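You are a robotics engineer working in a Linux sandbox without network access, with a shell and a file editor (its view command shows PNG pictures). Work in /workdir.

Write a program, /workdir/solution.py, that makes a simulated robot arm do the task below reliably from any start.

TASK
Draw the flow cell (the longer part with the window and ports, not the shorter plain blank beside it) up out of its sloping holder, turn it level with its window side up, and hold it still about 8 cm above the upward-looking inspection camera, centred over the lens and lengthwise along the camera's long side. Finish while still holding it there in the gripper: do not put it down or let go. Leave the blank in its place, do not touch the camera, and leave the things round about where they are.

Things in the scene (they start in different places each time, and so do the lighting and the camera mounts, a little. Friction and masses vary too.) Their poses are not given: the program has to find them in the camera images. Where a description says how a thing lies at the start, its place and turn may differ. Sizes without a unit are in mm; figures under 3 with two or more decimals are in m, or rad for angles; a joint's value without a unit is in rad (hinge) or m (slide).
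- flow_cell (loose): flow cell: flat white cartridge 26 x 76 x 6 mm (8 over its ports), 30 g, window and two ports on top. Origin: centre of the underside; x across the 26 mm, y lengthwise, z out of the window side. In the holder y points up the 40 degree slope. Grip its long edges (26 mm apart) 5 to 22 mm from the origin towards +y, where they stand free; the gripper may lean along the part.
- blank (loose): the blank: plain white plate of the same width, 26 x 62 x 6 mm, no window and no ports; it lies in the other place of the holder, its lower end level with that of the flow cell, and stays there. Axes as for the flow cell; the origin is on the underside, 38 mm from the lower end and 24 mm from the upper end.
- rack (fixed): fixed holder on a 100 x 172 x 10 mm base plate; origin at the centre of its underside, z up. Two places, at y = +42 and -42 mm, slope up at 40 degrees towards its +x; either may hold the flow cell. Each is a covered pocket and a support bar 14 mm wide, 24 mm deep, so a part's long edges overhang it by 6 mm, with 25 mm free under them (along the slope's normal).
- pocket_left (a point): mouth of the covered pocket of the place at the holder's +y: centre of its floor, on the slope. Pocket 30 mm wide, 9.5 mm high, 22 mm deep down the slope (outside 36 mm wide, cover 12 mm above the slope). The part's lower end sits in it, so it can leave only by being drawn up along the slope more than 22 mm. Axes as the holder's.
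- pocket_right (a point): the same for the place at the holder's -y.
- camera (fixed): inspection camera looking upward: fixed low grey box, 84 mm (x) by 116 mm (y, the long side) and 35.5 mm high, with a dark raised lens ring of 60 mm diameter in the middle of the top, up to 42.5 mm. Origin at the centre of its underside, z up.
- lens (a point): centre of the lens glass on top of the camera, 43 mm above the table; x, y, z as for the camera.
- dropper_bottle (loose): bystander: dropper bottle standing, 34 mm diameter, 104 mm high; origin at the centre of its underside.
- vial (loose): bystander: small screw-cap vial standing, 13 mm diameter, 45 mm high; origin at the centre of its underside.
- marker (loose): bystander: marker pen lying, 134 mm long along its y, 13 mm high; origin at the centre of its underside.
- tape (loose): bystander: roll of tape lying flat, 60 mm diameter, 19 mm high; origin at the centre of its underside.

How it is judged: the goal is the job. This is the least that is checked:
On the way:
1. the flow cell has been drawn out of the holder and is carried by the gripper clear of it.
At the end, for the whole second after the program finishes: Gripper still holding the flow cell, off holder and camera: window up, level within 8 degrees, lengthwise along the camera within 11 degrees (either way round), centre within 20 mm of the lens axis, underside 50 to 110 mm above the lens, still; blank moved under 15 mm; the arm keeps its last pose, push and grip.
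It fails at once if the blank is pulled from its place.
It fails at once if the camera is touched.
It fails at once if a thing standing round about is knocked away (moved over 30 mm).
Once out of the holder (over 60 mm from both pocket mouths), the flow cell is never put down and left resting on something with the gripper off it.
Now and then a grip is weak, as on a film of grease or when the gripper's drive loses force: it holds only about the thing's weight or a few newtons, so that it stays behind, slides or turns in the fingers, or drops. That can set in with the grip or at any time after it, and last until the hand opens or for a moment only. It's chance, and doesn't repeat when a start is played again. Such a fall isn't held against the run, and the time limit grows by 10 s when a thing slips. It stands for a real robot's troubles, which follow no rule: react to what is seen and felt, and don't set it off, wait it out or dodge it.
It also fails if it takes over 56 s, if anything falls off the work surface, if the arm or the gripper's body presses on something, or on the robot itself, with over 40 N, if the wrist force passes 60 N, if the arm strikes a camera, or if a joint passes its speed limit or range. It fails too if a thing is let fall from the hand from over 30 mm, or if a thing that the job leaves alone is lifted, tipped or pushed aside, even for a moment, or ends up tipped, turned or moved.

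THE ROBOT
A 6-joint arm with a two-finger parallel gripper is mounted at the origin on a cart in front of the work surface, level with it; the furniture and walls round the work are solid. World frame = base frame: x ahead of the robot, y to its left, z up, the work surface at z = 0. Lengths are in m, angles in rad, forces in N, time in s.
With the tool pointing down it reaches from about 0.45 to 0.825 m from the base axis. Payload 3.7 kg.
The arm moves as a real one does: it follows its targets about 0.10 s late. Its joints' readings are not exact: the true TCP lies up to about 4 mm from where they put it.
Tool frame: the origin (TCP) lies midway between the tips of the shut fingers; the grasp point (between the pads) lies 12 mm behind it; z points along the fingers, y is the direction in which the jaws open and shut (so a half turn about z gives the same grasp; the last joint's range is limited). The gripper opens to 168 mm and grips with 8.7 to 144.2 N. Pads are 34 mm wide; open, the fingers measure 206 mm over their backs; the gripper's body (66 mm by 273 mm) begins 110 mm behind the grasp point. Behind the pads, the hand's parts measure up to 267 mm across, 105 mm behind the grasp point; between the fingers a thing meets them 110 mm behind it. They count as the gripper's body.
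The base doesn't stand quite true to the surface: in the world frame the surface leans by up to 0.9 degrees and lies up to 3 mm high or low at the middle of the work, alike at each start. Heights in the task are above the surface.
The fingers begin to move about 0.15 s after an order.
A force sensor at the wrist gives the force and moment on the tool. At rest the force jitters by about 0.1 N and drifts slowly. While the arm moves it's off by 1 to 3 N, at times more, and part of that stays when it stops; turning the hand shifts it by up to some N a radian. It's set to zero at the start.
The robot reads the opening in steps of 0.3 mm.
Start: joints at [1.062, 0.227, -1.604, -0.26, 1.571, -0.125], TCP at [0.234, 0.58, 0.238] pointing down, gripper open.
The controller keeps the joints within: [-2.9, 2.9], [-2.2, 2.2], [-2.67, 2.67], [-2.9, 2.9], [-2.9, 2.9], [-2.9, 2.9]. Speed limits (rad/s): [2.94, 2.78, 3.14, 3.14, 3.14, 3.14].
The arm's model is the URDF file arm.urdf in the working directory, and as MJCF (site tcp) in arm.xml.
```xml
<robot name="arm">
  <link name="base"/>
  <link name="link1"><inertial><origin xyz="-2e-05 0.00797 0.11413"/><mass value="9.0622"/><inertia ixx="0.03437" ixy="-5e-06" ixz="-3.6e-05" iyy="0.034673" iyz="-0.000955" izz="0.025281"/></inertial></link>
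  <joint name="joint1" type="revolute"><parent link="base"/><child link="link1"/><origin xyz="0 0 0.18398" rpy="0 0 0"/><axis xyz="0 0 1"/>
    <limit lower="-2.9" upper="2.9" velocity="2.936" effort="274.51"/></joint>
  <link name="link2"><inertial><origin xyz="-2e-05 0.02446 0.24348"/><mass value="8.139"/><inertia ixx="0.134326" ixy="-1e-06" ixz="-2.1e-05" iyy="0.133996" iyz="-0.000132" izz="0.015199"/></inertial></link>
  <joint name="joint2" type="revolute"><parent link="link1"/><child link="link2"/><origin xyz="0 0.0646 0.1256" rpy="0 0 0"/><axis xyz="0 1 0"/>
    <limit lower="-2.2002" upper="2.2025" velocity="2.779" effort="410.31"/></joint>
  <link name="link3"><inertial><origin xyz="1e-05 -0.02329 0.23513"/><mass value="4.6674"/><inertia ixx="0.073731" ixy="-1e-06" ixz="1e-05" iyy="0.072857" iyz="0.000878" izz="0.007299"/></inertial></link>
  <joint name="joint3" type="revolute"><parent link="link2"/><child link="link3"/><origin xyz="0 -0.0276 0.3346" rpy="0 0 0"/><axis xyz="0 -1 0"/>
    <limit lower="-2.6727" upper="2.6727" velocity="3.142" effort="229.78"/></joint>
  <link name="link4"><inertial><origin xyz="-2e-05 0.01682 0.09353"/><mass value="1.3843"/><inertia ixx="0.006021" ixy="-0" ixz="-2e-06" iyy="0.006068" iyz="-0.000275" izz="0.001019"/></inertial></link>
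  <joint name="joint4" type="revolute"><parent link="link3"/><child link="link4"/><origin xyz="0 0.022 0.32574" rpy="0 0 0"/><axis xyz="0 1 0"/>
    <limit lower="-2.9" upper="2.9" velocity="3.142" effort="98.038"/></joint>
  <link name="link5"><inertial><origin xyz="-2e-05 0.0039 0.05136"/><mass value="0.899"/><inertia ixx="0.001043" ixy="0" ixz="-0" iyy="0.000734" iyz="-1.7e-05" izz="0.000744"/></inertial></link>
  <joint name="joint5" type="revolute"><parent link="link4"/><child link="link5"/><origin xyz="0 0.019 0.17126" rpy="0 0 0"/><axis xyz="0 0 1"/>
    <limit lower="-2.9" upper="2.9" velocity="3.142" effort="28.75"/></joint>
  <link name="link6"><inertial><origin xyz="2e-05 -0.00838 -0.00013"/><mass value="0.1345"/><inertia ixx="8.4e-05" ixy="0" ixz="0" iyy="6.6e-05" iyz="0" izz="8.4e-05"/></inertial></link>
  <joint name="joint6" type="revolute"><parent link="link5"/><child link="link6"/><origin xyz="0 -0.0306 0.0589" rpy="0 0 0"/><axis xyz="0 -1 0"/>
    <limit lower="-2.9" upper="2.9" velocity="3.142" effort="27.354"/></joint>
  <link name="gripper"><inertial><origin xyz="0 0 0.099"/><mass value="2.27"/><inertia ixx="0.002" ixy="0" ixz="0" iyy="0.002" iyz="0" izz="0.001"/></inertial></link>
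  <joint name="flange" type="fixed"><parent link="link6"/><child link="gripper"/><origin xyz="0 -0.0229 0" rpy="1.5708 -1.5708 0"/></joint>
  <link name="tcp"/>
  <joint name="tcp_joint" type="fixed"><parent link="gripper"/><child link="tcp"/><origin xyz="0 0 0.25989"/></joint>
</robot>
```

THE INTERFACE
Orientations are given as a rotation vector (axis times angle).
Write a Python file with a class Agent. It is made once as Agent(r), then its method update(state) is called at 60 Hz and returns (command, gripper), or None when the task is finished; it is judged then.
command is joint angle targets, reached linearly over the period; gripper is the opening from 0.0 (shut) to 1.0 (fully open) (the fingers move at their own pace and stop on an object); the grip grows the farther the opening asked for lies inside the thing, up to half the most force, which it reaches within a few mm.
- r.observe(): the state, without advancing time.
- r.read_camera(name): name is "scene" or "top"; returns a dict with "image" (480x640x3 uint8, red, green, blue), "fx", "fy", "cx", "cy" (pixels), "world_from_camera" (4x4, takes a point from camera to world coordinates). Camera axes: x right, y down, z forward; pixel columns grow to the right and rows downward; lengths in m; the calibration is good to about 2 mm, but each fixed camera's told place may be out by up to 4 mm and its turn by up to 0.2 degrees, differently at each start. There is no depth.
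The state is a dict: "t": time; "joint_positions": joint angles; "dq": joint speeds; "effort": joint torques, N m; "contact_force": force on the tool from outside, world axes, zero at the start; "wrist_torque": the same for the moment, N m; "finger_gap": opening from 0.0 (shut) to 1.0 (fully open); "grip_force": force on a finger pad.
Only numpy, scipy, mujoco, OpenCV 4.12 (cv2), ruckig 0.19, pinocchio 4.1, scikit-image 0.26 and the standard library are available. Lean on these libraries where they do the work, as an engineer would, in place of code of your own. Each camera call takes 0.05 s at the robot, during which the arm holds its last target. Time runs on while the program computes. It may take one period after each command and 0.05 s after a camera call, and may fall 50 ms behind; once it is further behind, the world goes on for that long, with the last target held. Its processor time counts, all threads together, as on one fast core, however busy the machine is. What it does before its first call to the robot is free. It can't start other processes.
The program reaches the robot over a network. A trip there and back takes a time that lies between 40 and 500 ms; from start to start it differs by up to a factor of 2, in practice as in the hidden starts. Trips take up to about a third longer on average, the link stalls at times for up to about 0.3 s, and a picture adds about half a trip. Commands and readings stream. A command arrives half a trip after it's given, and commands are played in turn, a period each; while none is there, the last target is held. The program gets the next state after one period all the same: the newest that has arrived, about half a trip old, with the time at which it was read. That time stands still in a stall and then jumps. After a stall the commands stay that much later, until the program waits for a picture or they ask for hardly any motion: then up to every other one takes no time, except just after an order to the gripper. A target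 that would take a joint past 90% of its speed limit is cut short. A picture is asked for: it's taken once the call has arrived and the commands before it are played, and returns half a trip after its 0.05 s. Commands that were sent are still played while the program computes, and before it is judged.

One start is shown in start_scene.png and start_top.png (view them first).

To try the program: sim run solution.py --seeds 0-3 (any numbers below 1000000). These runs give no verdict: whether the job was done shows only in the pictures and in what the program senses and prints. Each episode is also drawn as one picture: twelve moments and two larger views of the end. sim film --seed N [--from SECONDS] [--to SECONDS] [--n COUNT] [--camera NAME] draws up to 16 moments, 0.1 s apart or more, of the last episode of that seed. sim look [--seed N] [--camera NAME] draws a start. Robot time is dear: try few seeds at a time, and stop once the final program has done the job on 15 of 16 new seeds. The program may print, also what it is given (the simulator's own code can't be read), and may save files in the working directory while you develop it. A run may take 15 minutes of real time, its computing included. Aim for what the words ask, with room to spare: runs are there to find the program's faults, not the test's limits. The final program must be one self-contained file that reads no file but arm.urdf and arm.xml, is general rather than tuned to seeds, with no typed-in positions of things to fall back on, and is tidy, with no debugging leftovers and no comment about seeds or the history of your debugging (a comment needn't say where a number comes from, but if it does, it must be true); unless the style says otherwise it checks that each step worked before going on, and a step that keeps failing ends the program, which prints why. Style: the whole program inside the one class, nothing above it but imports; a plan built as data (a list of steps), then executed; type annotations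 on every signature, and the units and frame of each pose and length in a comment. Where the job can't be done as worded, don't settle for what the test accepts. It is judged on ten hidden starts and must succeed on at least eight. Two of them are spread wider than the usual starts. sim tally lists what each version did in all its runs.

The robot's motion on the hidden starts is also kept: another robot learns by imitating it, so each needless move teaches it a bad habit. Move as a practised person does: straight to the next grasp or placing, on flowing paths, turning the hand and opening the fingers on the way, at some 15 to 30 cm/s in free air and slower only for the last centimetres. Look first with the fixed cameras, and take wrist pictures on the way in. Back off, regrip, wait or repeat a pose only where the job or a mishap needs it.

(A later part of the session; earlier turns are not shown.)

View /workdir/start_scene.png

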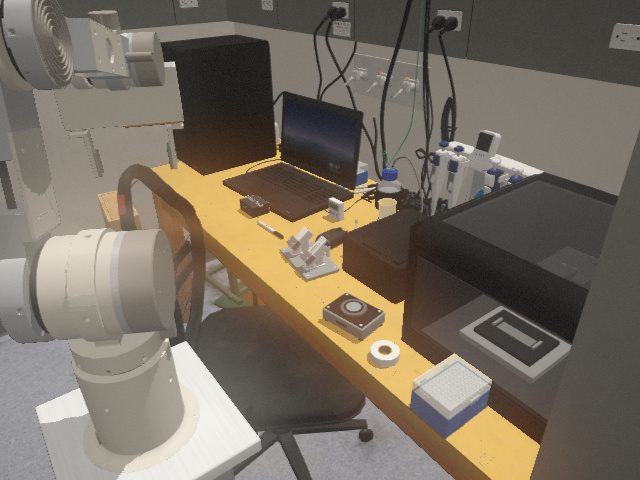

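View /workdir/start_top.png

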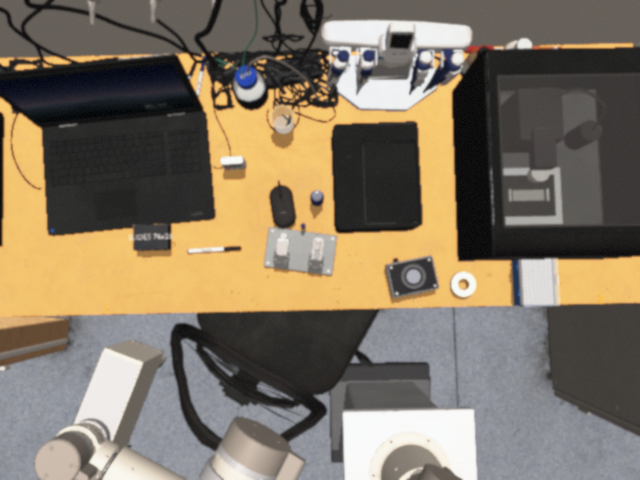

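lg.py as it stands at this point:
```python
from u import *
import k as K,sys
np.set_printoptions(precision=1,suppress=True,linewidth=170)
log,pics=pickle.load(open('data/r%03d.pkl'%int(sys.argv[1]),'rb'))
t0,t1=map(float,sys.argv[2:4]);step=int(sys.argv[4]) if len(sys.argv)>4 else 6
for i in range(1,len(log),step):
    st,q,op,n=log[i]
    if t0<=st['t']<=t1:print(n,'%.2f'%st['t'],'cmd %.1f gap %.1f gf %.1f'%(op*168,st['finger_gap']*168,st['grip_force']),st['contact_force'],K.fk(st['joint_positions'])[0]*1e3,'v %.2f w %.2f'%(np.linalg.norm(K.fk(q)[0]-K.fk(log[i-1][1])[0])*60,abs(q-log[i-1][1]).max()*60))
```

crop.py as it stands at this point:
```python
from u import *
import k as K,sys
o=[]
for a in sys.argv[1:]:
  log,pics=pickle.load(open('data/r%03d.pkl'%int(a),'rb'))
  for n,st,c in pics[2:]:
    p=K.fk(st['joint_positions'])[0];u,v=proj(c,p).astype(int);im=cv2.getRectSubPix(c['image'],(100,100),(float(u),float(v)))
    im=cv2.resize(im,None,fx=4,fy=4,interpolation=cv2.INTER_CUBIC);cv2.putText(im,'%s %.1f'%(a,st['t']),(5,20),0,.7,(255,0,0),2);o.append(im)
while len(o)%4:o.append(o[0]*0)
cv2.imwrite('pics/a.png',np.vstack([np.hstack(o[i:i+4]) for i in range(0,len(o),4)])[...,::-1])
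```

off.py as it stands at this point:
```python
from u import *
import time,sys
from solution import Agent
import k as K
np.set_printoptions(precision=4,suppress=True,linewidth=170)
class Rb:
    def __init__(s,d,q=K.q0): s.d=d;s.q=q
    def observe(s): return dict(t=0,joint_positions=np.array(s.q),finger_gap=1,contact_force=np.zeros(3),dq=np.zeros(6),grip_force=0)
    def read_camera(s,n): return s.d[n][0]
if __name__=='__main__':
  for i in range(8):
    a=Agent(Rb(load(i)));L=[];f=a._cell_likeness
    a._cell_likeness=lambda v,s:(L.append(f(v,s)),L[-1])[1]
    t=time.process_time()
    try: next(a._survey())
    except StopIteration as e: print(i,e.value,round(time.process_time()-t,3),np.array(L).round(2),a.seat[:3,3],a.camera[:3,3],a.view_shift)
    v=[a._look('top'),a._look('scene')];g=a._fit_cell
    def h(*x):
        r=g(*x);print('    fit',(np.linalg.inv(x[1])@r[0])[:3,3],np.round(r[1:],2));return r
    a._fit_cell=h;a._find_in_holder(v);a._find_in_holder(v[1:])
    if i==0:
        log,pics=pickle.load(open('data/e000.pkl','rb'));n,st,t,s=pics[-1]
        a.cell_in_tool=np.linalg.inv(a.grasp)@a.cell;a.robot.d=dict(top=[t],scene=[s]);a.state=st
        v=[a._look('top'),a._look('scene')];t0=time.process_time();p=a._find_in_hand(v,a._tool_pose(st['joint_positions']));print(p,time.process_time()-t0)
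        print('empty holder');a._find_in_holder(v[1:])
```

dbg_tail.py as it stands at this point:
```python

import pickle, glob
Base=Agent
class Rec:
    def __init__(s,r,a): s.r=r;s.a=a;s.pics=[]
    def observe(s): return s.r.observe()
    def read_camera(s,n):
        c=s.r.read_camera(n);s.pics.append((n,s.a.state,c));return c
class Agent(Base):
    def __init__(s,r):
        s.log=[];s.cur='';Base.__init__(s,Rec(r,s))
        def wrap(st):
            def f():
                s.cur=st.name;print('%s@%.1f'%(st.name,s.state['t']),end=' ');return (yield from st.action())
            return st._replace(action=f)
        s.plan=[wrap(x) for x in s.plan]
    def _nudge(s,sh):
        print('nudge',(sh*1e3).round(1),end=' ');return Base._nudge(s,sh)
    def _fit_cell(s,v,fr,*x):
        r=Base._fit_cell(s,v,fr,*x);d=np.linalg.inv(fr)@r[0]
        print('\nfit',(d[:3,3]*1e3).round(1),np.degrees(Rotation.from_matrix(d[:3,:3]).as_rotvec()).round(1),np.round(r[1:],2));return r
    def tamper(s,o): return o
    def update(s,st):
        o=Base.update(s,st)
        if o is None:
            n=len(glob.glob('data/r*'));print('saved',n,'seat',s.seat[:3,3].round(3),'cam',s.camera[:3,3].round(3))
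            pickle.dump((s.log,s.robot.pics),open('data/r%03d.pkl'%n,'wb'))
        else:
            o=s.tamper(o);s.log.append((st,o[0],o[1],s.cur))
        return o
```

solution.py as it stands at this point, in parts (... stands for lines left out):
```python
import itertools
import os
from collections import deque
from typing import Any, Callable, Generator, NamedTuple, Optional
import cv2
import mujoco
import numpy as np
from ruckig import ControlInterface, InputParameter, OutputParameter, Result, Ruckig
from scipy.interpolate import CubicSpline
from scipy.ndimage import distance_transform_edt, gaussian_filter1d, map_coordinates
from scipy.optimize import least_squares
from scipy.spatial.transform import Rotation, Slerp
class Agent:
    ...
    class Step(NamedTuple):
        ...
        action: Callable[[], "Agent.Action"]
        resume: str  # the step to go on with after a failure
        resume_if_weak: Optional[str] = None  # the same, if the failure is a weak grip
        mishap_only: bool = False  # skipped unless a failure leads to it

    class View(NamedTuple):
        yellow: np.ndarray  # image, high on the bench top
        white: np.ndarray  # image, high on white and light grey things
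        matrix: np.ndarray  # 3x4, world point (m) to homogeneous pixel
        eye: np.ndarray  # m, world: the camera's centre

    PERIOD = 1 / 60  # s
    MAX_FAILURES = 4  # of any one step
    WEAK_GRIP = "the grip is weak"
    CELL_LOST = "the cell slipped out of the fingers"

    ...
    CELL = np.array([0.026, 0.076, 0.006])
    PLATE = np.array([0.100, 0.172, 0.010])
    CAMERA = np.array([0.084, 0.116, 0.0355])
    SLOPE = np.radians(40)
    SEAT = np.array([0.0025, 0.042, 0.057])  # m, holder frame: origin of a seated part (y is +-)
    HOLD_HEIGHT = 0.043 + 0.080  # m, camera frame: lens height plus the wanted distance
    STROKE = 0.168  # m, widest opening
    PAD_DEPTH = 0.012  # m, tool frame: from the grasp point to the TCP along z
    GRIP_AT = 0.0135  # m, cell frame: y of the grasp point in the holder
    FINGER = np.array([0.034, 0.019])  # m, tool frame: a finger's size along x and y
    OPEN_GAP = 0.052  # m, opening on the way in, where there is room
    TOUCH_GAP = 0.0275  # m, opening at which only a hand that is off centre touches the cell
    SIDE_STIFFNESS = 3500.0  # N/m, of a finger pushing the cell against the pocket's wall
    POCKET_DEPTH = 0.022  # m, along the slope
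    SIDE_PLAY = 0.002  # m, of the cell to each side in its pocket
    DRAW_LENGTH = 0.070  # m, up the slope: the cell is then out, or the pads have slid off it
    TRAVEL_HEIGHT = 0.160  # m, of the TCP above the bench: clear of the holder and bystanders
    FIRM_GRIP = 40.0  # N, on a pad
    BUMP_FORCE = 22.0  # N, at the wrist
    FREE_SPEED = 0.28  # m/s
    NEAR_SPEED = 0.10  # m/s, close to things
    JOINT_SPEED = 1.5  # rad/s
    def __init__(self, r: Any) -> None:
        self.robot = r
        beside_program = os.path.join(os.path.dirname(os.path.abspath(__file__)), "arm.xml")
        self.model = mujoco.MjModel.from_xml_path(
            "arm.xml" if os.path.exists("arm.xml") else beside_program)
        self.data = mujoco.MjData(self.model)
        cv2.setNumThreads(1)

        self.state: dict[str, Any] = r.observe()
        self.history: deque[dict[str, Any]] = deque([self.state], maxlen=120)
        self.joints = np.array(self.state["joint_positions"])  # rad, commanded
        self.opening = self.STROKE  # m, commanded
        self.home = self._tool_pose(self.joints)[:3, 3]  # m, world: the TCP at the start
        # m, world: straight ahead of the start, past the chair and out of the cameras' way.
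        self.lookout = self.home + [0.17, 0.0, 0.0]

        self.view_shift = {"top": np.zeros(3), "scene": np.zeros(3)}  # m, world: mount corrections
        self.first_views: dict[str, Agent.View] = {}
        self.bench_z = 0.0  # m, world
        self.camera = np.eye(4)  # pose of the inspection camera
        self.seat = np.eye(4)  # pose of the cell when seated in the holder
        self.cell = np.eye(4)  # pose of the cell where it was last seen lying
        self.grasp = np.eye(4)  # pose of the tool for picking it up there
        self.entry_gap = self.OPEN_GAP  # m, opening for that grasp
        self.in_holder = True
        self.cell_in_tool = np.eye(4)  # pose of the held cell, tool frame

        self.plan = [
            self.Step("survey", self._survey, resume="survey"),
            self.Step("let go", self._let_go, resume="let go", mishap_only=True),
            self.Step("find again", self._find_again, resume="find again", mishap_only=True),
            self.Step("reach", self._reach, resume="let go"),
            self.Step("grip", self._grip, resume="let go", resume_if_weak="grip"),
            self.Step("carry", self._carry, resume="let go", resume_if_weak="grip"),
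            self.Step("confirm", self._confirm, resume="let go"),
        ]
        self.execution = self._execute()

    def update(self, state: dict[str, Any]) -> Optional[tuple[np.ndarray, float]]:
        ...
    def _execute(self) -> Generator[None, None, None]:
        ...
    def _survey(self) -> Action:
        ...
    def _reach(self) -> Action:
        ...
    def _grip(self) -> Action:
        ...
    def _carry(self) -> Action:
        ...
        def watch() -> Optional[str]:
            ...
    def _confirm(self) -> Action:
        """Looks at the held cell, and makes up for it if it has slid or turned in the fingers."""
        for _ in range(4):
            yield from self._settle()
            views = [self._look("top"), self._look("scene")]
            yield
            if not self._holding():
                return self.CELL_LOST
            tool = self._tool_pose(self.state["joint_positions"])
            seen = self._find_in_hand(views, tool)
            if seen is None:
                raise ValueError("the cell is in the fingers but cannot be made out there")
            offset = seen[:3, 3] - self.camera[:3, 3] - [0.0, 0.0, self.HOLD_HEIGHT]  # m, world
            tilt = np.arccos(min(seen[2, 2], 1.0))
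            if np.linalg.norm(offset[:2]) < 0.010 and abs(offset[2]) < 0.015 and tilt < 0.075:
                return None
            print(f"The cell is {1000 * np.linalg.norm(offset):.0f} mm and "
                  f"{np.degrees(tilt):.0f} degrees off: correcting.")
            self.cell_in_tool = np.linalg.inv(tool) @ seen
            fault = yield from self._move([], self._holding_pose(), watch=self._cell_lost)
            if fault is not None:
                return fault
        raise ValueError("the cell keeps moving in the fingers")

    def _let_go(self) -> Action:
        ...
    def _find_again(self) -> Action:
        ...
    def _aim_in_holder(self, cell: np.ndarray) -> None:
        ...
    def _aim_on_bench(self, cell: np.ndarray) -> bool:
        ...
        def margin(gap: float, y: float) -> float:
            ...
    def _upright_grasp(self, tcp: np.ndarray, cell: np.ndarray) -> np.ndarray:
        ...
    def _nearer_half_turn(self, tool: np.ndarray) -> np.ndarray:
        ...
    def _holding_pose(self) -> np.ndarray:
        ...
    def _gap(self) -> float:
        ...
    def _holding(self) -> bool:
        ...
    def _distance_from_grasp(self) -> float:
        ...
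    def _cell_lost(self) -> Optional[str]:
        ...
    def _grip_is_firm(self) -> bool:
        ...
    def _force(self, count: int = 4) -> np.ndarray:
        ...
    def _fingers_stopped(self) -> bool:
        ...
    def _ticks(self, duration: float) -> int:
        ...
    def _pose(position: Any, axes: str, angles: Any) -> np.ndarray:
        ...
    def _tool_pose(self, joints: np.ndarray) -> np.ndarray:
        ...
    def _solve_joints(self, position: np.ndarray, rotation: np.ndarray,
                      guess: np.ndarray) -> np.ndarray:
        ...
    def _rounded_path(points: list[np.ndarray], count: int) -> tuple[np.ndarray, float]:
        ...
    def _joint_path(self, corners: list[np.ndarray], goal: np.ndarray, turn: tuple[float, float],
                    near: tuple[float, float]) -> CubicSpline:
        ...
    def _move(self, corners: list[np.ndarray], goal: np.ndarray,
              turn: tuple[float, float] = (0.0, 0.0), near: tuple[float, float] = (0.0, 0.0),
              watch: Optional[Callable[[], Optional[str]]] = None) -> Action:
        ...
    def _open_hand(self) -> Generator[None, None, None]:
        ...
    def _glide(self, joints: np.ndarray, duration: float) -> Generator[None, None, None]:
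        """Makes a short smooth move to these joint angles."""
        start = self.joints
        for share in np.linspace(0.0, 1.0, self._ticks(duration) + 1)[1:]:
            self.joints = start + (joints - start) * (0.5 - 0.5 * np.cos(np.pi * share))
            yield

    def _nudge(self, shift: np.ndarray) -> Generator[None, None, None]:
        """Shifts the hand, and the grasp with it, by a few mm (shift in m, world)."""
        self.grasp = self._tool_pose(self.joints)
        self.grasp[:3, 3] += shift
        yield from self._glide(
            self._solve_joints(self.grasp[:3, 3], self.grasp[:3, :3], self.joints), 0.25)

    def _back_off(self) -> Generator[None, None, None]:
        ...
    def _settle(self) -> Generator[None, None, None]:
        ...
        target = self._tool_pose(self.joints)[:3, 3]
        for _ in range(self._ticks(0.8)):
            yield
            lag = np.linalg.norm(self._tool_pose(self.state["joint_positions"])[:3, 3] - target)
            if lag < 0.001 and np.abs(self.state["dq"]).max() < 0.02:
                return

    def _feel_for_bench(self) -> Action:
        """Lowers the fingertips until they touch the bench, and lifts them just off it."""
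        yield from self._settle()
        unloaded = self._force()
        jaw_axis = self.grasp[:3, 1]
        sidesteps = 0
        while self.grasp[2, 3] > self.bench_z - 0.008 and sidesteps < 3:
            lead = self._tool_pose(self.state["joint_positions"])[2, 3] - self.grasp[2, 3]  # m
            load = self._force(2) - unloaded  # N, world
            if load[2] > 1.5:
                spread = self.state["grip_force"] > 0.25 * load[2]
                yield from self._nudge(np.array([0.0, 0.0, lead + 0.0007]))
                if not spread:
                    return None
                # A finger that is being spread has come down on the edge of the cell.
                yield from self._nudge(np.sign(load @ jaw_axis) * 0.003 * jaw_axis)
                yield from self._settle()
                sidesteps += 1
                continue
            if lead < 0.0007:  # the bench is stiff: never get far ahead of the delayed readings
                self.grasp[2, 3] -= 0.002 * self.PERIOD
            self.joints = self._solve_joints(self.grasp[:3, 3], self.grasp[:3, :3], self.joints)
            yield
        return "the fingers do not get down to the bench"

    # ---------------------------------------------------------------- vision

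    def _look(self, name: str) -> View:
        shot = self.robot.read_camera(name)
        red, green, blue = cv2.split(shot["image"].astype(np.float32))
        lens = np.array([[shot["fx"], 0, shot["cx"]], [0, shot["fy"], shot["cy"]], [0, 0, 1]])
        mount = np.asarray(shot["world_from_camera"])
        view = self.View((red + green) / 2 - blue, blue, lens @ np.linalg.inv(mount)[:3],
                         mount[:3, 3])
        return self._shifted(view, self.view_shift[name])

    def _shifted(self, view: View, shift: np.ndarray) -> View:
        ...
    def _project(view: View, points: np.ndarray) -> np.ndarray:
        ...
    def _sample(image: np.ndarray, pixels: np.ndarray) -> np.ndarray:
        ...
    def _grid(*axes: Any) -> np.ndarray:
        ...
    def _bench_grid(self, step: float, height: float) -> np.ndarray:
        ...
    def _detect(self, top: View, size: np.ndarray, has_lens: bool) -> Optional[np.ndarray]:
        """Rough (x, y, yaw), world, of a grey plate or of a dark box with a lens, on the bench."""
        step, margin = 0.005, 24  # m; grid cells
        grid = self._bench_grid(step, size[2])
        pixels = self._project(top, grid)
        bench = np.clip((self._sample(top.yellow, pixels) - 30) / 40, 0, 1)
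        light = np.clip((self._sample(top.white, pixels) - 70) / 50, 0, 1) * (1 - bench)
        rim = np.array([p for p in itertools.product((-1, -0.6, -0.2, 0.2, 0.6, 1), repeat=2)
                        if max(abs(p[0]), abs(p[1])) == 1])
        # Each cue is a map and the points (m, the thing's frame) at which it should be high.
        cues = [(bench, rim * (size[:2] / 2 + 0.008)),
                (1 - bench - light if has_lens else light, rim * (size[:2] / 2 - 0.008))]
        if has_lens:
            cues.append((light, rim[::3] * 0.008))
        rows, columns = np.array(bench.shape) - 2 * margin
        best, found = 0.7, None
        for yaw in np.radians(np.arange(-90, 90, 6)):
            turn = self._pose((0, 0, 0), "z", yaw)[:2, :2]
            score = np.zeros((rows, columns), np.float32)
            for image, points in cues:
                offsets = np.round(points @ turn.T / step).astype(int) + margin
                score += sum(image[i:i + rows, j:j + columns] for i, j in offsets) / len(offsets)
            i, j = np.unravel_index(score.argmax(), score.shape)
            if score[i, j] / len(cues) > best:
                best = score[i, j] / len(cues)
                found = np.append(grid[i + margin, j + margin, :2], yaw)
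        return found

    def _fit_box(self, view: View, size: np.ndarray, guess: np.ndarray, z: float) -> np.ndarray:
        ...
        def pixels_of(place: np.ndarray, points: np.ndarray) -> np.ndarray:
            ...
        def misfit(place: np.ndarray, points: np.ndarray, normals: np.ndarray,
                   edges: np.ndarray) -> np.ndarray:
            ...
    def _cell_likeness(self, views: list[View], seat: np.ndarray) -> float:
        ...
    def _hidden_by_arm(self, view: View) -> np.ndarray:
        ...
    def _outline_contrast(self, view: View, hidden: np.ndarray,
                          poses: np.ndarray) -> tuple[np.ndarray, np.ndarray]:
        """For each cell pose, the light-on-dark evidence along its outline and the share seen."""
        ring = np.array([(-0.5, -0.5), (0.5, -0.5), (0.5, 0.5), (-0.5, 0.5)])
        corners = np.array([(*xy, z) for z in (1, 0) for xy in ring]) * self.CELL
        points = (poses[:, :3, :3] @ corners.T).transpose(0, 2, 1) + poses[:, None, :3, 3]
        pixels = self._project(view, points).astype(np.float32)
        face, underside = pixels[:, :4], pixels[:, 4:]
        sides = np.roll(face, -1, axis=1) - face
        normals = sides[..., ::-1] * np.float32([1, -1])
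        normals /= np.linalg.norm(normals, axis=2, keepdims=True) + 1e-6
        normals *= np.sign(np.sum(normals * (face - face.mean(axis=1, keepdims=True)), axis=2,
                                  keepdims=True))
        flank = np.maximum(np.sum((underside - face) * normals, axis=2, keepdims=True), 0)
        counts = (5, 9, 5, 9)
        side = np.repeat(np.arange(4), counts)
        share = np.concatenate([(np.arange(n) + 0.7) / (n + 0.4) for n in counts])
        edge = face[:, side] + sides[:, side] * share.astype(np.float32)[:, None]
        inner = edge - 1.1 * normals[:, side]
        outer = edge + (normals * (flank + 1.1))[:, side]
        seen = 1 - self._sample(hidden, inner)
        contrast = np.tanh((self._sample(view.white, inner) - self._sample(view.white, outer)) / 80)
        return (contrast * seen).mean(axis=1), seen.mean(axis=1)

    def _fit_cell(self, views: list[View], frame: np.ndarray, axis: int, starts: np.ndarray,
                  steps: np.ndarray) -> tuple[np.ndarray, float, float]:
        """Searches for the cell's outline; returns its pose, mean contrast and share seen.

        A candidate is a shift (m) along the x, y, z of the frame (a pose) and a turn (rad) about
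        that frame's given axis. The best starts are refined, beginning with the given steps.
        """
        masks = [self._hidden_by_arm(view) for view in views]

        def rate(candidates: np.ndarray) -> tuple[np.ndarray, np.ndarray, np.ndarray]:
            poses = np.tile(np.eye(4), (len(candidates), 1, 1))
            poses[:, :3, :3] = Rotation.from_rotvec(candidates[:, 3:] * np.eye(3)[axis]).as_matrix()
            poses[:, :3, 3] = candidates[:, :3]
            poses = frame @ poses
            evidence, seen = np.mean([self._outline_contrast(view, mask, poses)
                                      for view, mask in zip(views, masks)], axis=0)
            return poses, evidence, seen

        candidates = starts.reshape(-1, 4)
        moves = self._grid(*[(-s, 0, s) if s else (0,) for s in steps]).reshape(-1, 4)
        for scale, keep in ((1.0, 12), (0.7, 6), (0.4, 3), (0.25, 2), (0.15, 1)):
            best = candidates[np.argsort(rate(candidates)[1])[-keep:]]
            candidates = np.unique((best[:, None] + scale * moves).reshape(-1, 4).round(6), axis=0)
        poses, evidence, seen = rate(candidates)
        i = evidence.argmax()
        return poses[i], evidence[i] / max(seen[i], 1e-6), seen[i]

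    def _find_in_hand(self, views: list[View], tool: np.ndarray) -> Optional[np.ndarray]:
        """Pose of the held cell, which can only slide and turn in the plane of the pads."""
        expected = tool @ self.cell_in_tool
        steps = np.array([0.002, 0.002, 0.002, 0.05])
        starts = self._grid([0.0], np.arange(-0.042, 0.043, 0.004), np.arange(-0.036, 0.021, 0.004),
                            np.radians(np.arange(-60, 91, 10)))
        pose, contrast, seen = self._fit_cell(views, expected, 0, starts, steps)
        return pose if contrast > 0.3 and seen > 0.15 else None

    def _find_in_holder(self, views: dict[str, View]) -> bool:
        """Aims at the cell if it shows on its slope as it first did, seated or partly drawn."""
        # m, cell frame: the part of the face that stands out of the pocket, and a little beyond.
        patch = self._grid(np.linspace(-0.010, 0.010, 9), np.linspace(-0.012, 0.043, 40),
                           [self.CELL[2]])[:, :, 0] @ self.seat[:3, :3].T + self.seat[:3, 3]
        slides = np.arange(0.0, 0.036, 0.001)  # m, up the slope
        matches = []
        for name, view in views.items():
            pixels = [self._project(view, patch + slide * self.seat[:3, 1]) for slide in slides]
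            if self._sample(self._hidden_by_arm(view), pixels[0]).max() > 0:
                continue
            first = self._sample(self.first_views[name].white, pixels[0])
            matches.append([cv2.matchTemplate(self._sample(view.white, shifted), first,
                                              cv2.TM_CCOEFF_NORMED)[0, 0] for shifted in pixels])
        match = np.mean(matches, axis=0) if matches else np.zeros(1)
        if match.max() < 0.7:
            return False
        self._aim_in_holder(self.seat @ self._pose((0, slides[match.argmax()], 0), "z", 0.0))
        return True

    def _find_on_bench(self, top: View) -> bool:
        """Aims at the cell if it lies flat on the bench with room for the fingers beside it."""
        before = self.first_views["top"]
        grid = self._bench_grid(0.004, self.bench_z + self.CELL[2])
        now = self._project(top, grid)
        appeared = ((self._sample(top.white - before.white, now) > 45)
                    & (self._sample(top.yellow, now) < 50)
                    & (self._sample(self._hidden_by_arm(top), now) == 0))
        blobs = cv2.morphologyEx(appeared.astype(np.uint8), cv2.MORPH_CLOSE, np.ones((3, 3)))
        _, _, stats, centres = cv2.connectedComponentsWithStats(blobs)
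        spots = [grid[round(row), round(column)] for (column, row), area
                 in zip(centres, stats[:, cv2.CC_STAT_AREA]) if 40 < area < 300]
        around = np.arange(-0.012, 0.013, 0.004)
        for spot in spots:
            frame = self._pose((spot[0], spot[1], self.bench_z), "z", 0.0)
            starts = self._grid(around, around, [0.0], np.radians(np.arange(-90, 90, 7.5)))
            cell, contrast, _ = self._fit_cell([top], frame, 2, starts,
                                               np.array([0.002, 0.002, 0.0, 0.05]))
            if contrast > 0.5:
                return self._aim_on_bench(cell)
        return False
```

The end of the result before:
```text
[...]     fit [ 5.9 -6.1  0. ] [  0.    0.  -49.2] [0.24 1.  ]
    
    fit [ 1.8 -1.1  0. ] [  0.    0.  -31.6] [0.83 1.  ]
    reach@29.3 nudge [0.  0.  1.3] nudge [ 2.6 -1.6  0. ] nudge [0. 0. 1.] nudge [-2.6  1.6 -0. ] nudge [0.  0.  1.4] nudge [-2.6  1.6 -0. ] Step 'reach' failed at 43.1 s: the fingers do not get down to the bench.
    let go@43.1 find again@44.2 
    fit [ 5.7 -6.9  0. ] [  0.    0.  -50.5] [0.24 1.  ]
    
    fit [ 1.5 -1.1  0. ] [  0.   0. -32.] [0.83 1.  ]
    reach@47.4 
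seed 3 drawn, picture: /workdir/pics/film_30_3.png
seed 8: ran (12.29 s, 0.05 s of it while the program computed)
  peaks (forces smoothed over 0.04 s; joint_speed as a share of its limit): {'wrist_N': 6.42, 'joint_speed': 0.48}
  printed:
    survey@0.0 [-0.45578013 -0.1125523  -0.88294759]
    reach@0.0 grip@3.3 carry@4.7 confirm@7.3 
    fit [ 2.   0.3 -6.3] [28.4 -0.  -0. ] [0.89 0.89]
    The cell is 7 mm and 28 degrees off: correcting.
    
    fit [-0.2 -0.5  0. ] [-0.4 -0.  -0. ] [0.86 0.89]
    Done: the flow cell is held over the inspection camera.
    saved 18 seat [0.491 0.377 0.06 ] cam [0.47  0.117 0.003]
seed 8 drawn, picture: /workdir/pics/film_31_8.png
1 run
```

```bash
cd /workdir; python3 - <<'E'
s=open('solution.py').read()
def between(a,b,new):
    global s
    i=s.index(a);j=s.index(b,i) if b else len(s);s=s[:i]+new+s[j:]
between('    def _feel_for_bench','    # ---------------------------------------------------------------- vision','''    def _feel_for_bench(self) -> Action:
        """Lowers the fingertips until they touch the bench, and lifts them just off it."""
        yield from self._settle()
        unloaded = self._force()
        jaw_axis = self.grasp[:3, 1]
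        while self.grasp[2, 3] > self.bench_z - 0.008:
            height = self._tool_pose(self.state["joint_positions"])[2, 3]  # m, world
            load = self._force(2) - unloaded  # N, world
            if load[2] > 1.5:
                yield from self._nudge(np.array([0, 0, height + 0.0007 - self.grasp[2, 3]]), 0.08)
                sideways = load @ jaw_axis
                if abs(sideways) < 0.4 * load[2] or height < self.bench_z + 0.002:
                    return None
                # A finger has come down on the edge of the cell: step the way it is pushed.
                yield from self._nudge(np.sign(sideways) * 0.003 * jaw_axis)
                yield from self._settle()
                self.grasp[2, 3] -= 0.001
            elif height - self.grasp[2, 3] < 0.0005:  # the bench is stiff and the readings late
                self.grasp[2, 3] -= 0.002 * self.PERIOD
            self.joints = self._solve_joints(self.grasp[:3, 3], self.grasp[:3, :3], self.joints)
            yield
        return "the fingers do not get down to the bench"

''')
s=s.replace('def _nudge(self, shift: np.ndarray) ->','def _nudge(self, shift: np.ndarray, duration: float = 0.25) ->').replace('self.grasp[:3, :3], self.joints), 0.25)','self.grasp[:3, :3], self.joints), duration)')
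open('solution.py','w').write(s)
d=open('dbg_tail.py').read()
d=d.replace('def _nudge(s,sh)','def _nudge(s,sh,*a)').replace('Base._nudge(s,sh)','Base._nudge(s,sh,*a)')
d=d.replace("        o=Base.update(s,st)\n","        o=Base.update(s,st) if st['t']<36 else None\n")
open('dbg_tail.py','w').write(d)
E
. ./mk.sh; mk drop 3
```

```text
seed 3: ran (31.58 s, 0.11 s of it while the program computed)
  peaks (forces smoothed over 0.04 s; joint_speed as a share of its limit): {'wrist_N': 23.82, 'joint_speed': 0.48}
  printed:
    survey@0.0 reach@0.0 grip@3.4 carry@4.5 Step 'carry' failed at 7.2 s: the cell slipped out of the fingers.
    let go@7.2 find again@7.9 
    fit [ 5.2 -6.6  0. ] [  0.    0.  -49.2] [0.24 1.  ]
    
    fit [ 1.5 -1.1  0. ] [  0.   0. -32.] [0.83 1.  ]
    reach@11.4 nudge [0.  0.  1.2] grip@22.6 carry@23.7 confirm@25.9 
    fit [  1.5  33.7 -27.8] [88.3  0.   0. ] [0.72 0.7 ]
    The cell is 44 mm and 88 degrees off: correcting.
    
    fit [-3.4 17.7 -9.2] [75.8  0.   0. ] [0.48 1.  ]
    The cell is 20 mm and 76 degrees off: correcting.
    Giving up in step 'confirm': the cell has turned too far in the fingers to be held level.
    saved 19 seat [0.506 0.315 0.059] cam [0.458 0.015 0.002]
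seed 3 drawn, picture: /workdir/pics/film_32_3.png
```

```bash
cd /workdir; python3 lg.py 19 14 27 14; python3 crop.py 19
```

View /workdir/pics/a.png

```text
reach 14.16 cmd 50.0 gap 50.0 gf 0.0 [-1.1 -0.4  1.3] [475.4 186.3 162.7] v 0.25 w 0.95
reach 14.39 cmd 50.0 gap 50.0 gf 0.0 [ 0.2 -2.   1.2] [484.2 142.5 118.6] v 0.14 w 0.56
reach 14.62 cmd 50.0 gap 50.0 gf 0.0 [ 0.  -0.7 -1.5] [483.4 133.7  65.6] v 0.09 w 0.34
reach 14.85 cmd 50.0 gap 50.0 gf 0.0 [-0.6 -0.9 -0.1] [483.4 134.   33.6] v 0.02 w 0.10
reach 15.08 cmd 50.0 gap 50.0 gf 0.0 [-0.3 -0.6 -0.6] [483.3 134.2  15.4] v 0.00 w 0.00
reach 15.32 cmd 50.0 gap 50.0 gf 0.0 [-0.1 -0.1  0.1] [483.8 134.9  11.4] v 0.00 w 0.00
reach 15.56 cmd 50.0 gap 50.0 gf 0.0 [ 0.1 -0.2  0. ] [484.  135.1  11.6] v 0.00 w 0.00
reach 15.78 cmd 50.0 gap 50.0 gf 0.0 [ 0.2 -0.1 -0.1] [483.7 135.   11.2] v 0.00 w 0.01
reach 16.02 cmd 50.0 gap 50.0 gf 0.0 [-0.  -0.3 -0. ] [483.5 134.9  10.8] v 0.00 w 0.00
reach 16.25 cmd 50.0 gap 50.0 gf 0.0 [ 0.1 -0.2  0.1] [483.5 134.9  10.4] v 0.00 w 0.01
reach 16.48 cmd 50.0 gap 50.0 gf 0.0 [ 0.1 -0.2  0.1] [483.6 134.9  10.1] v 0.00 w 0.01
reach 16.70 cmd 50.0 gap 50.0 gf 0.0 [-0.1 -0.3  0.1] [483.4 134.9   9.6] v 0.00 w 0.01
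reach 16.94 cmd 50.0 gap 50.0 gf 0.0 [-0.3  0.1 -0. ] [483.5 134.9   9.3] v 0.00 w 0.01
reach 17.18 cmd 50.0 gap 50.0 gf 0.0 [ 0.   0.  -0.1] [483.5 134.9   8.9] v 0.00 w 0.00
reach 17.43 cmd 50.0 gap 50.0 gf 0.0 [-0.  -0.1  0.1] [483.6 134.9   8.5] v 0.00 w 0.01
reach 17.65 cmd 50.0 gap 50.0 gf 0.0 [ 0.1 -0.1 -0. ] [483.5 134.9   8.2] v 0.00 w 0.01
reach 17.88 cmd 50.0 gap 50.0 gf 0.0 [-0. -0. -0.] [483.5 134.9   7.7] v 0.00 w 0.01
reach 18.11 cmd 50.0 gap 50.0 gf 0.0 [-0.1 -0.2 -0.1] [483.6 134.9   7.4] v 0.00 w 0.01
reach 18.34 cmd 50.0 gap 50.0 gf 0.0 [ 0.1 -0.1  0.1] [483.5 134.9   7. ] v 0.00 w 0.01
reach 18.58 cmd 50.0 gap 50.0 gf 0.0 [ 0.2 -0.3 -0.1] [483.5 134.9   6.6] v 0.00 w 0.01
reach 18.82 cmd 50.0 gap 50.0 gf 0.0 [ 0.2 -0.1 -0.1] [483.5 134.9   6.2] v 0.00 w 0.01
reach 19.05 cmd 50.0 gap 50.0 gf 0.0 [ 0.1 -0.1 -0.1] [483.5 134.9   5.8] v 0.00 w 0.01
reach 19.28 cmd 50.0 gap 50.0 gf 0.0 [-0.  -0.2 -0. ] [483.5 134.9   5.4] v 0.00 w 0.01
reach 19.52 cmd 50.0 gap 50.0 gf 0.0 [ 0.2 -0.2 -0.1] [483.5 134.9   5. ] v 0.00 w 0.01
reach 19.75 cmd 50.0 gap 50.0 gf 0.0 [ 0.1 -0.1  0.1] [483.5 134.9   4.6] v 0.00 w 0.01
reach 19.98 cmd 50.0 gap 50.0 gf 0.0 [0.  0.  0.1] [483.5 134.9   4.2] v 0.00 w 0.01
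reach 20.23 cmd 50.0 gap 50.0 gf 0.0 [0.1 0.  0. ] [483.5 134.9   3.8] v 0.00 w 0.01
reach 20.46 cmd 50.0 gap 50.0 gf 0.0 [ 0.1 -0.1 -0.2] [483.5 134.9   3.4] v 0.00 w 0.01
reach 20.68 cmd 50.0 gap 50.0 gf 0.0 [-0.1 -0.2 -0.1] [483.5 134.9   3. ] v 0.00 w 0.01
reach 20.92 cmd 50.0 gap 50.0 gf 0.0 [0. 0. 0.] [483.5 134.9   2.6] v 0.00 w 0.01
reach 21.15 cmd 50.0 gap 50.0 gf 0.0 [ 0.  -0.1 -0.1] [483.5 134.9   2.2] v 0.00 w 0.01
reach 21.38 cmd 50.0 gap 50.0 gf 0.0 [-0.1 -0.2  0. ] [483.5 134.9   1.8] v 0.00 w 0.00
reach 21.62 cmd 50.0 gap 50.0 gf 0.0 [-0.  -0.2 -0.1] [483.6 134.9   1.5] v 0.00 w 0.00
reach 21.86 cmd 50.0 gap 50.0 gf 0.0 [ 0.3 -0.   0.1] [483.6 134.9   1.1] v 0.00 w 0.01
reach 22.09 cmd 50.0 gap 50.0 gf 0.0 [-0.  -0.2 -0.1] [483.4 134.9   0.6] v 0.00 w 0.01
reach 22.32 cmd 50.0 gap 50.0 gf 0.0 [0.  0.  0.1] [483.4 134.9   0.2] v 0.00 w 0.01
reach 22.55 cmd 50.0 gap 50.0 gf 1.5 [-1.4 -0.5  3. ] [483.5 134.9  -0.1] v 0.02 w 0.07
grip 22.78 cmd 27.5 gap 50.0 gf 10.7 [-12.3  -2.9  21.5] [483.6 134.9  -0.2] v 0.00 w 0.00
grip 23.02 cmd 27.5 gap 43.8 gf 0.0 [ 0.2 -0.1 -0. ] [483.3 134.9   0.2] v 0.00 w 0.00
grip 23.25 cmd 27.5 gap 27.7 gf 0.0 [ 0.   0.  -0.1] [483.3 134.9   0.3] v 0.00 w 0.00
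grip 23.49 cmd 0.0 gap 27.5 gf 0.0 [ 0.  -0.1 -0. ] [483.3 134.9   0.4] v 0.00 w 0.00
carry 23.73 cmd 0.0 gap 25.1 gf 72.1 [ 0.2 -0.  -0.4] [483.3 134.9   0.5] v 0.00 w 0.00
carry 23.96 cmd 0.0 gap 25.1 gf 72.1 [ 0.1 -0.1 -0.4] [483.3 134.9   0.5] v 0.04 w 0.15
carry 24.19 cmd 0.0 gap 25.1 gf 72.1 [ 0.2 -0.  -1. ] [482.7 134.8   1.5] v 0.09 w 0.36
carry 24.40 cmd 0.0 gap 25.1 gf 72.1 [-0.3 -0.1 -1.2] [482.7 134.8  12. ] v 0.10 w 0.40
carry 24.65 cmd 0.0 gap 25.1 gf 72.1 [ 0.6 -0.3 -0.2] [483.9 135.   36.9] v 0.12 w 0.47
carry 24.87 cmd 0.0 gap 25.1 gf 72.1 [ 0.3 -0.1 -0.4] [483.9 135.   58.9] v 0.23 w 0.87
carry 25.12 cmd 0.0 gap 25.1 gf 72.1 [ 0.2  1.4 -3. ] [482.3 134.4  93.2] v 0.18 w 1.00
carry 25.35 cmd 0.0 gap 25.1 gf 72.1 [0.6 1.  2.4] [481.8 119.4 138.2] v 0.22 w 1.38
carry 25.59 cmd 0.0 gap 25.1 gf 72.1 [-0.5  0.   1.4] [473.1  76.6 145.8] v 0.10 w 0.32
carry 25.82 cmd 0.0 gap 25.1 gf 72.1 [ 0.5 -1.4 -1. ] [462.9  32.7 131.4] v 0.00 w 0.00
confirm 26.06 cmd 0.0 gap 25.1 gf 72.1 [-0.1 -0.8 -1. ] [459.2  14.8 125.5] v 0.00 w 0.00
confirm 26.28 cmd 0.0 gap 25.1 gf 72.1 [-0.1  0.2 -0.6] [458.7  15.1 124.3] v 0.00 w 0.00
```

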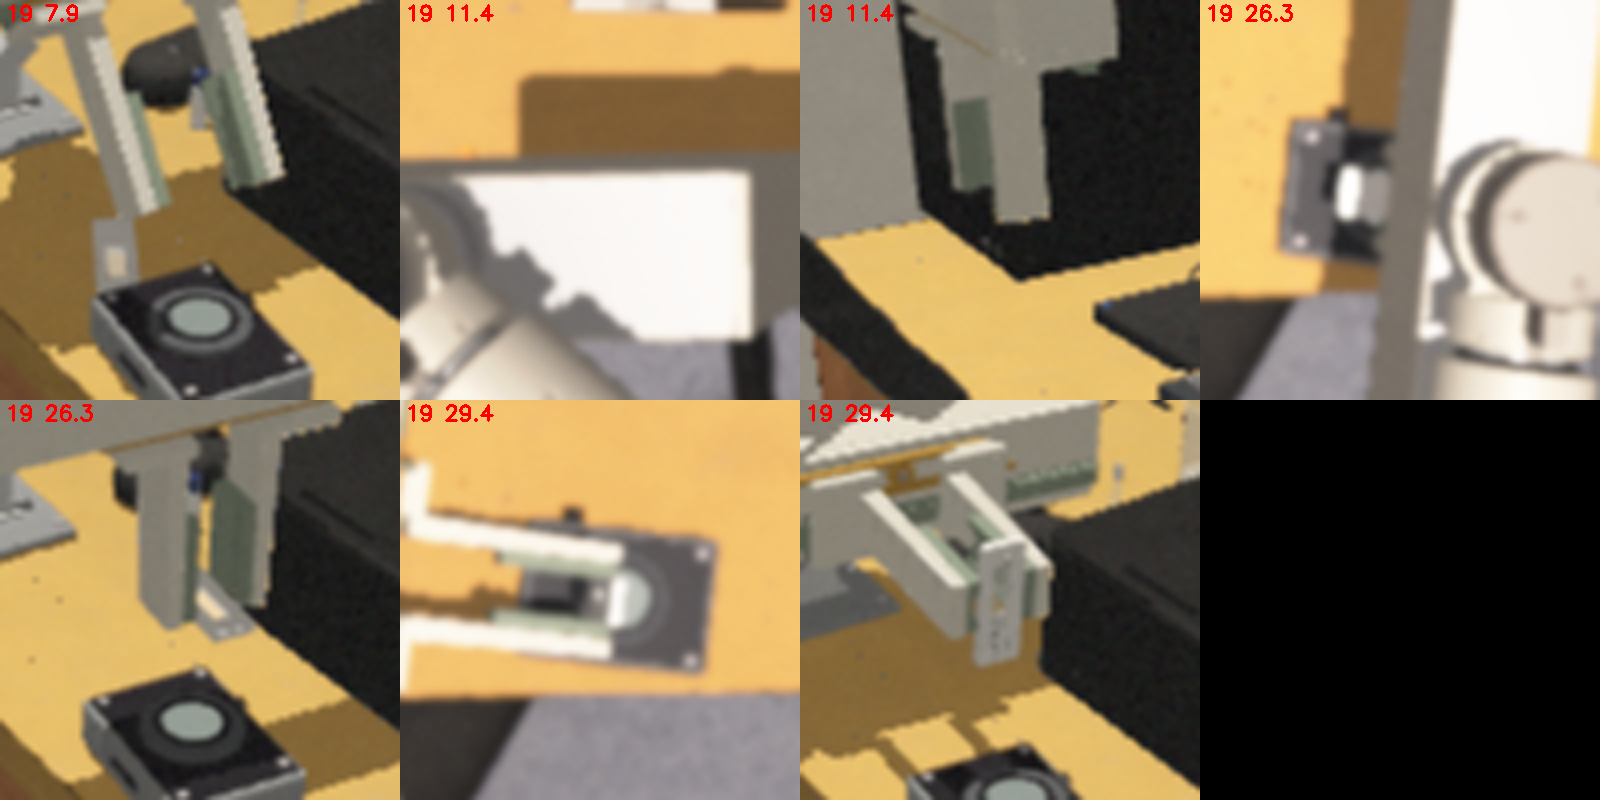

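```bash
cd /workdir; python3 - <<'E'
s=open('solution.py').read()
def rep(a,b):
    global s
    assert s.count(a)==1,(s.count(a),a);s=s.replace(a,b)
def between(a,b,new):
    global s
    i=s.index(a);j=s.index(b,i) if b else len(s);s=s[:i]+new+s[j:]
between('        jaw_axis = self.grasp[:3, 1]\n        while','            self.joints = self._solve_joints(self.grasp[:3, 3], self.grasp[:3, :3], self.joints)\n            yield','''        while self.grasp[2, 3] > self.bench_z - 0.008:
            lead = self._tool_pose(self.state["joint_positions"])[2, 3] - self.grasp[2, 3]  # m
            if self._force(2)[2] - unloaded[2] > 1.5:
                yield from self._nudge(np.array([0.0, 0.0, lead + 0.0007]), 0.08)
                return None
            if lead < 0.0005:  # the bench is stiff and the readings come late
                self.grasp[2, 3] -= 0.002 * self.PERIOD
''')
rep('''        white: np.ndarray  # image, high on white and light grey things
''','''        white: np.ndarray  # image, high on white and light grey things
        pale: np.ndarray  # image, sets white things off from the bench even in shadow
''')
rep('''        view = self.View((red + green) / 2 - blue, blue, lens @ np.linalg.inv(mount)[:3],
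                         mount[:3, 3])''','''        yellow = (red + green) / 2 - blue
        view = self.View(yellow, blue, blue - 0.8 * yellow, lens @ np.linalg.inv(mount)[:3],
                         mount[:3, 3])''')
rep('self._sample(view.white, inner) - self._sample(view.white, outer)) / 80','self._sample(view.pale, inner) - self._sample(view.pale, outer)) / 80')
rep('return poses[i], evidence[i] / max(seen[i], 1e-6), seen[i]','return poses[i], evidence[i], seen[i]')
rep('returns its pose, mean contrast and share seen','returns its pose, the evidence and the share seen')
between('        steps = np.array([0.002, 0.002, 0.002, 0.05])','    def _find_in_holder','''        steps = np.array([0.002, 0.002, 0.002, 0.05])
        starts = self._grid([0.0], np.arange(-0.044, 0.045, 0.004), np.arange(-0.036, 0.021, 0.004),
                            np.radians(np.arange(-60, 91, 10))).reshape(-1, 4)
        # Only poses in which part of the cell's centre line lies between the pads can be held.
        along = np.linspace(-0.5, 0.5, 20)[:, None] * self.CELL[1]
        line = np.stack([np.zeros((len(along), len(starts))),
                         starts[:, 1] + along * np.cos(starts[:, 3]),
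                         starts[:, 2] + along * np.sin(starts[:, 3])], axis=-1)
        line = line @ self.cell_in_tool[:3, :3].T + self.cell_in_tool[:3, 3]  # m, tool frame
        on_pads = ((np.abs(line[..., 0]) < self.FINGER[0] / 2 + 0.004)
                   & (np.abs(line[..., 2] + 0.02) < 0.026)).any(axis=0)
        unmoved = self._fit_cell(views, expected, 0, np.zeros(4), steps)
        moved = self._fit_cell(views, expected, 0, starts[on_pads], steps)
        pose, evidence, seen = moved if moved[1] > unmoved[1] + 0.08 else unmoved
        return pose if evidence > 0.3 * seen and seen > 0.15 else None

''')
rep('cell, contrast, _ = self._fit_cell([top]','cell, evidence, _ = self._fit_cell([top]')
rep('if contrast > 0.5:','if evidence > 0.55:')
rep('self._sample(top.white - before.white, now) > 45','self._sample(top.pale - before.pale, now) > 60')
open('solution.py','w').write(s)
E
cat > off2.py <<'E'
from off import *
from scipy.spatial.transform import Rotation
np.set_printoptions(precision=1,suppress=True)
for f in sorted(glob.glob('data/r*.pkl')):
    log,pics=pickle.load(open(f,'rb'))
    a=Agent(Rb(dict(top=[pics[0][2]],scene=[pics[1][2]])))
    try: next(a._survey())
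    except StopIteration as e: assert e.value is None
    g=a._fit_cell
    def h(*x):
        r=g(*x);d=np.linalg.inv(x[1])@r[0];print('  |',d[:3,3]*1e3,np.degrees(Rotation.from_matrix(d[:3,:3]).as_rotvec()),'%.2f %.2f'%r[1:],end='');return r
    a._fit_cell=h
    for (n,st,t),(n2,_,s) in zip(pics[2:],pics[3:]):
        if n!='top':continue
        a.robot.d=dict(top=[t],scene=[s]);a.state=st;v=[a._look('top'),a._look('scene')];tool=a._tool_pose(st['joint_positions'])
        print(f[5:9],end='')
        if st['finger_gap']*168<30:
            a.cell_in_tool=np.linalg.inv(tool)@a.camera@a._pose((0,0,a.HOLD_HEIGHT),'z',0);a._find_in_hand(v,tool)
        else: print(' bench',a._find_in_holder(dict(top=v[0],scene=v[1])),a._find_on_bench(v[0]),a.entry_gap,end='')
        print()
        if st['finger_gap']*168>30 and f[7:9]!='19':break
E
python3 off2.py
```

```text
r000  | [ 0.  -0.4  2.9] [ 0.7 -0.  -0. ] 0.68 0.78  | [ 0.  -0.3  3.1] [ 0.9 -0.  -0. ] 0.68 0.79
r001  | [ 0.9 -4.4  2.5] [ 0.1 -0.   0. ] 0.79 0.85  | [ 0.8 -4.6  2.2] [ 0.4  0.  -0. ] 0.79 0.85
r002  | [ 1.4 -1.4  4. ] [2.7 0.  0. ] 0.65 0.79  | [ 1.4 -1.3  4. ] [2.7 0.  0. ] 0.65 0.79
r003  | [-1.1 -5.  -3.4] [3.7 0.  0. ] 0.44 0.80  | [ -1.5 -16.9  -1.4] [1.3 0.  0. ] 0.78 0.85
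r003  | [-0.  -0.6  0.3] [0.9 0.  0. ] 0.76 0.84  | [-0.  -0.6  0.3] [0.9 0.  0. ] 0.76 0.84
r004  | [ 2.  -1.4 -0.5] [ 0.9  0.  -0. ] 0.78 0.84  | [ 2.  -1.4 -0.5] [ 0.9  0.  -0. ] 0.78 0.84
r005  | [ 2.2 -3.9  0.9] [ 0.  0. -0.] 0.81 0.88  | [ 2.3 -4.   1.1] [ 0.3 -0.  -0. ] 0.81 0.89
r006  | [ 2.  -3.7  3.1] [ 1.3  0.  -0. ] 0.68 0.73  | [ 2.  -4.   2.6] [ 0.9  0.  -0. ] 0.68 0.73
r007  | [ 3.9 -3.6 -0.5] [ 0.3 -0.   0. ] 0.82 0.91  | [ 3.7 -3.8 -0.8] [ 0.7 -0.   0. ] 0.82 0.91
r008  | [ 2.5 -0.8  2.3] [ 2.4 -0.  -0. ] 0.82 0.89  | [ 2.5 -0.8  2.3] [ 2.4 -0.  -0. ] 0.82 0.89
r009  | [-2.9  0.  -3.4] [2.9 0.  0. ] 0.66 0.79  | [-3.1  0.  -3.2] [ 3.2  0.  -0. ] 0.66 0.79
r010  | [ 4.2 -0.9  1.7] [-0.4 -0.   0. ] 0.68 0.74  | [ 4.2 -1.2  1.4] [-0.3 -0.   0. ] 0.68 0.74
r011  | [0.6 1.1 3.1] [ 0. -0. -0.] 0.72 0.80  | [0.6 0.9 3.4] [ 0. -0. -0.] 0.72 0.80
r012  | [ 1.8 -1.2 -0.4] [ 1.1  0.  -0. ] 0.77 0.84  | [ 1.8 -1.2 -0.4] [ 1.1  0.  -0. ] 0.77 0.84
r013  | [ 2.2 -2.6  0.4] [-2. -0.  0.] 0.42 0.87  | [  2.8 -29.7   0.3] [1.1 0.  0. ] 0.87 0.99
r013  | [-0.8  0.   0. ] [ 0. -0. -0.] 0.90 1.00  | [-0.8  0.   0. ] [ 0. -0. -0.] 0.90 1.00
r014  | [11.1 -5.4  0. ] [  0.    0.  -49.2] 0.30 1.00  | [ 0.6 -1.6  0. ] [  0.    0.  -26.1] 0.93 1.00 bench False True 0.04
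r015  | [ -3.4 -10.9   0. ] [  0.    0.  -44.1] 0.24 1.00  | [-0.8 -1.1  0. ] [  0.    0.  -55.4] 0.96 1.00 bench False True 0.04
r016  | [11.4 -5.4  0. ] [  0.    0.  -49.2] 0.30 1.00  | [-0.2  2.   0. ] [0.  0.  4.9] 0.95 1.00 bench False True 0.036
r017  | [ 1.7 -9.4  0. ] [  0.    0.  -45.4] 0.24 1.00  | [-0.3  0.3  0. ] [0.  0.  7.9] 0.97 1.00 bench False False 0.052
r018  | [ 1.1  1.4 -5. ] [ 7.2 -0.   0. ] 0.45 0.86  | [ 2.   0.3 -6.9] [28.7  0.   0. ] 0.82 0.89
r018  | [-0.3 -0.4  0.3] [-0.3 -0.  -0. ] 0.80 0.88  | [-0.3 -0.4  0.3] [-0.3 -0.  -0. ] 0.80 0.88
r019  | [-15.4 -10.    0. ] [  0.   0. -45.] 0.23 1.00  | [ 1.8 -1.1  0. ] [  0.    0.  -31.6] 0.96 1.00 bench False True 0.05000000000000001
r019  | [ 2.3 -1.1 -4. ] [-1.1  0.   0. ] 0.35 0.45  | [ 2.3 -1.1 -4. ] [-1.1  0.   0. ] 0.35 0.45
r019  | [-1.5 -3.4  0.9] [7.2 0.  0. ] 0.21 0.99  | [-3.2 20.   4.3] [76.3 -0.   0. ] 0.47 1.00
```

```bash
cd /workdir; python3 - <<'E'
s=open('solution.py').read()
def rep(a,b):
    global s
    assert s.count(a)==1,(s.count(a),a);s=s.replace(a,b)
rep('import os\n','')
rep('''        beside_program = os.path.join(os.path.dirname(os.path.abspath(__file__)), "arm.xml")
        self.model = mujoco.MjModel.from_xml_path(
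            "arm.xml" if os.path.exists("arm.xml") else beside_program)
''','''        self.model = mujoco.MjModel.from_xml_path("arm.xml")
''')
rep('''        for _ in range(4):
            yield from self._settle()''','''        for earlier_looks in range(4):
            yield from self._settle()''')
rep('''tilt < 0.075:
                return None
''','''tilt < 0.08:
                if self._grip_is_firm() or earlier_looks:
                    return None
                continue  # in a weak grip, it takes a second look to know that it is still
''')
open('solution.py','w').write(s)
E
for i in $(seq 100 159); do sim look --seed $i --camera top >/dev/null; done; ls pics | grep -c look_
cat > off3.py <<'E'
from off import *
import inspect,textwrap,solution
src=textwrap.dedent(inspect.getsource(Agent._detect)).replace('best, found = 0.7, None','best, found = 0.0, None; M=0').replace('i, j = np.unravel','M=np.maximum(M,score/len(cues)); i, j = np.unravel').replace('return found','i,j=np.unravel_index(M.argmax(),M.shape);M[max(i-14,0):i+14,max(j-14,0):j+14]=0;return found,best,M.max()')
ns=dict(vars(solution),View=Agent.View);exec(src,ns)
d=load(1);o=[];R=[]
for i in range(100,160):
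    d['top'][0]['image']=cv2.imread('pics/look_%d.png'%i)[...,::-1].copy()
    a=Agent(Rb(d));v=a._look('top');r=[ns['_detect'](a,v,a.PLATE,False),ns['_detect'](a,v,a.CAMERA,True)]
    p=a._fit_box(v,a.PLATE,r[0][0],0);c=a._fit_box(v,a.CAMERA,r[1][0],0);H=a._pose((p[0],p[1],0),'z',p[2])
    L=np.sort([a._cell_likeness([v],H@a._pose((0,0,0),'z',t)@a._pose(a.SEAT*[1,s,1],'ZX',(-np.pi/2,a.SLOPE))) for t in(0,np.pi) for s in(1,-1)])
    R.append([*r[0][1:],*r[1][1:],L[-1]-L[-2],*p,*c])
    im=d['top'][0]['image'].copy()
    for q,sz in((p,a.PLATE),(c,a.CAMERA)):
        T=a._pose((q[0],q[1],sz[2]),'z',q[2]);P=np.array([[-1,-1,0],[1,-1,0],[1,1,0],[-1,1,0]])*sz/2@T[:3,:3].T+T[:3,3]
        cv2.polylines(im,[np.round(a._project(v,P)*16).astype(np.int32)],True,(255,0,0),1,cv2.LINE_AA,4)
    o.append(im[180:330,190:480])
R=np.array(R);print('rack best/2nd, cam best/2nd, margin, rack xyz, cam xyz');print(R.min(0));print(R.max(0));print((R[:,0]-R[:,1]).min(),(R[:,2]-R[:,3]).min())
cv2.imwrite('pics/a.png',np.vstack([np.hstack(o[i:i+6]) for i in range(0,60,6)])[...,::-1])
E
ls pics | grep look_ | head -70 | tr '\n' ' '
```

```text
62
look_1.png look_10.png look_11.png look_12.png look_13.png look_14.png look_15.png look_16.png look_17.png look_18.png look_19.png look_2.png look_20.png look_21.png look_22.png look_23.png look_24.png look_25.png look_26.png look_27.png look_28.png look_29.png look_3.png look_30.png look_31.png look_32.png look_33.png look_34.png look_35.png look_36.png look_37.png look_38.png look_39.png look_4.png look_40.png look_41.png look_42.png look_43.png look_44.png look_45.png look_46.png look_47.png look_48.png look_49.png look_5.png look_50.png look_51.png look_52.png look_53.png look_54.png look_55.png look_56.png look_57.png look_58.png look_59.png look_6.png look_60.png look_61.png look_62.png look_7.png look_8.png look_9.png
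```

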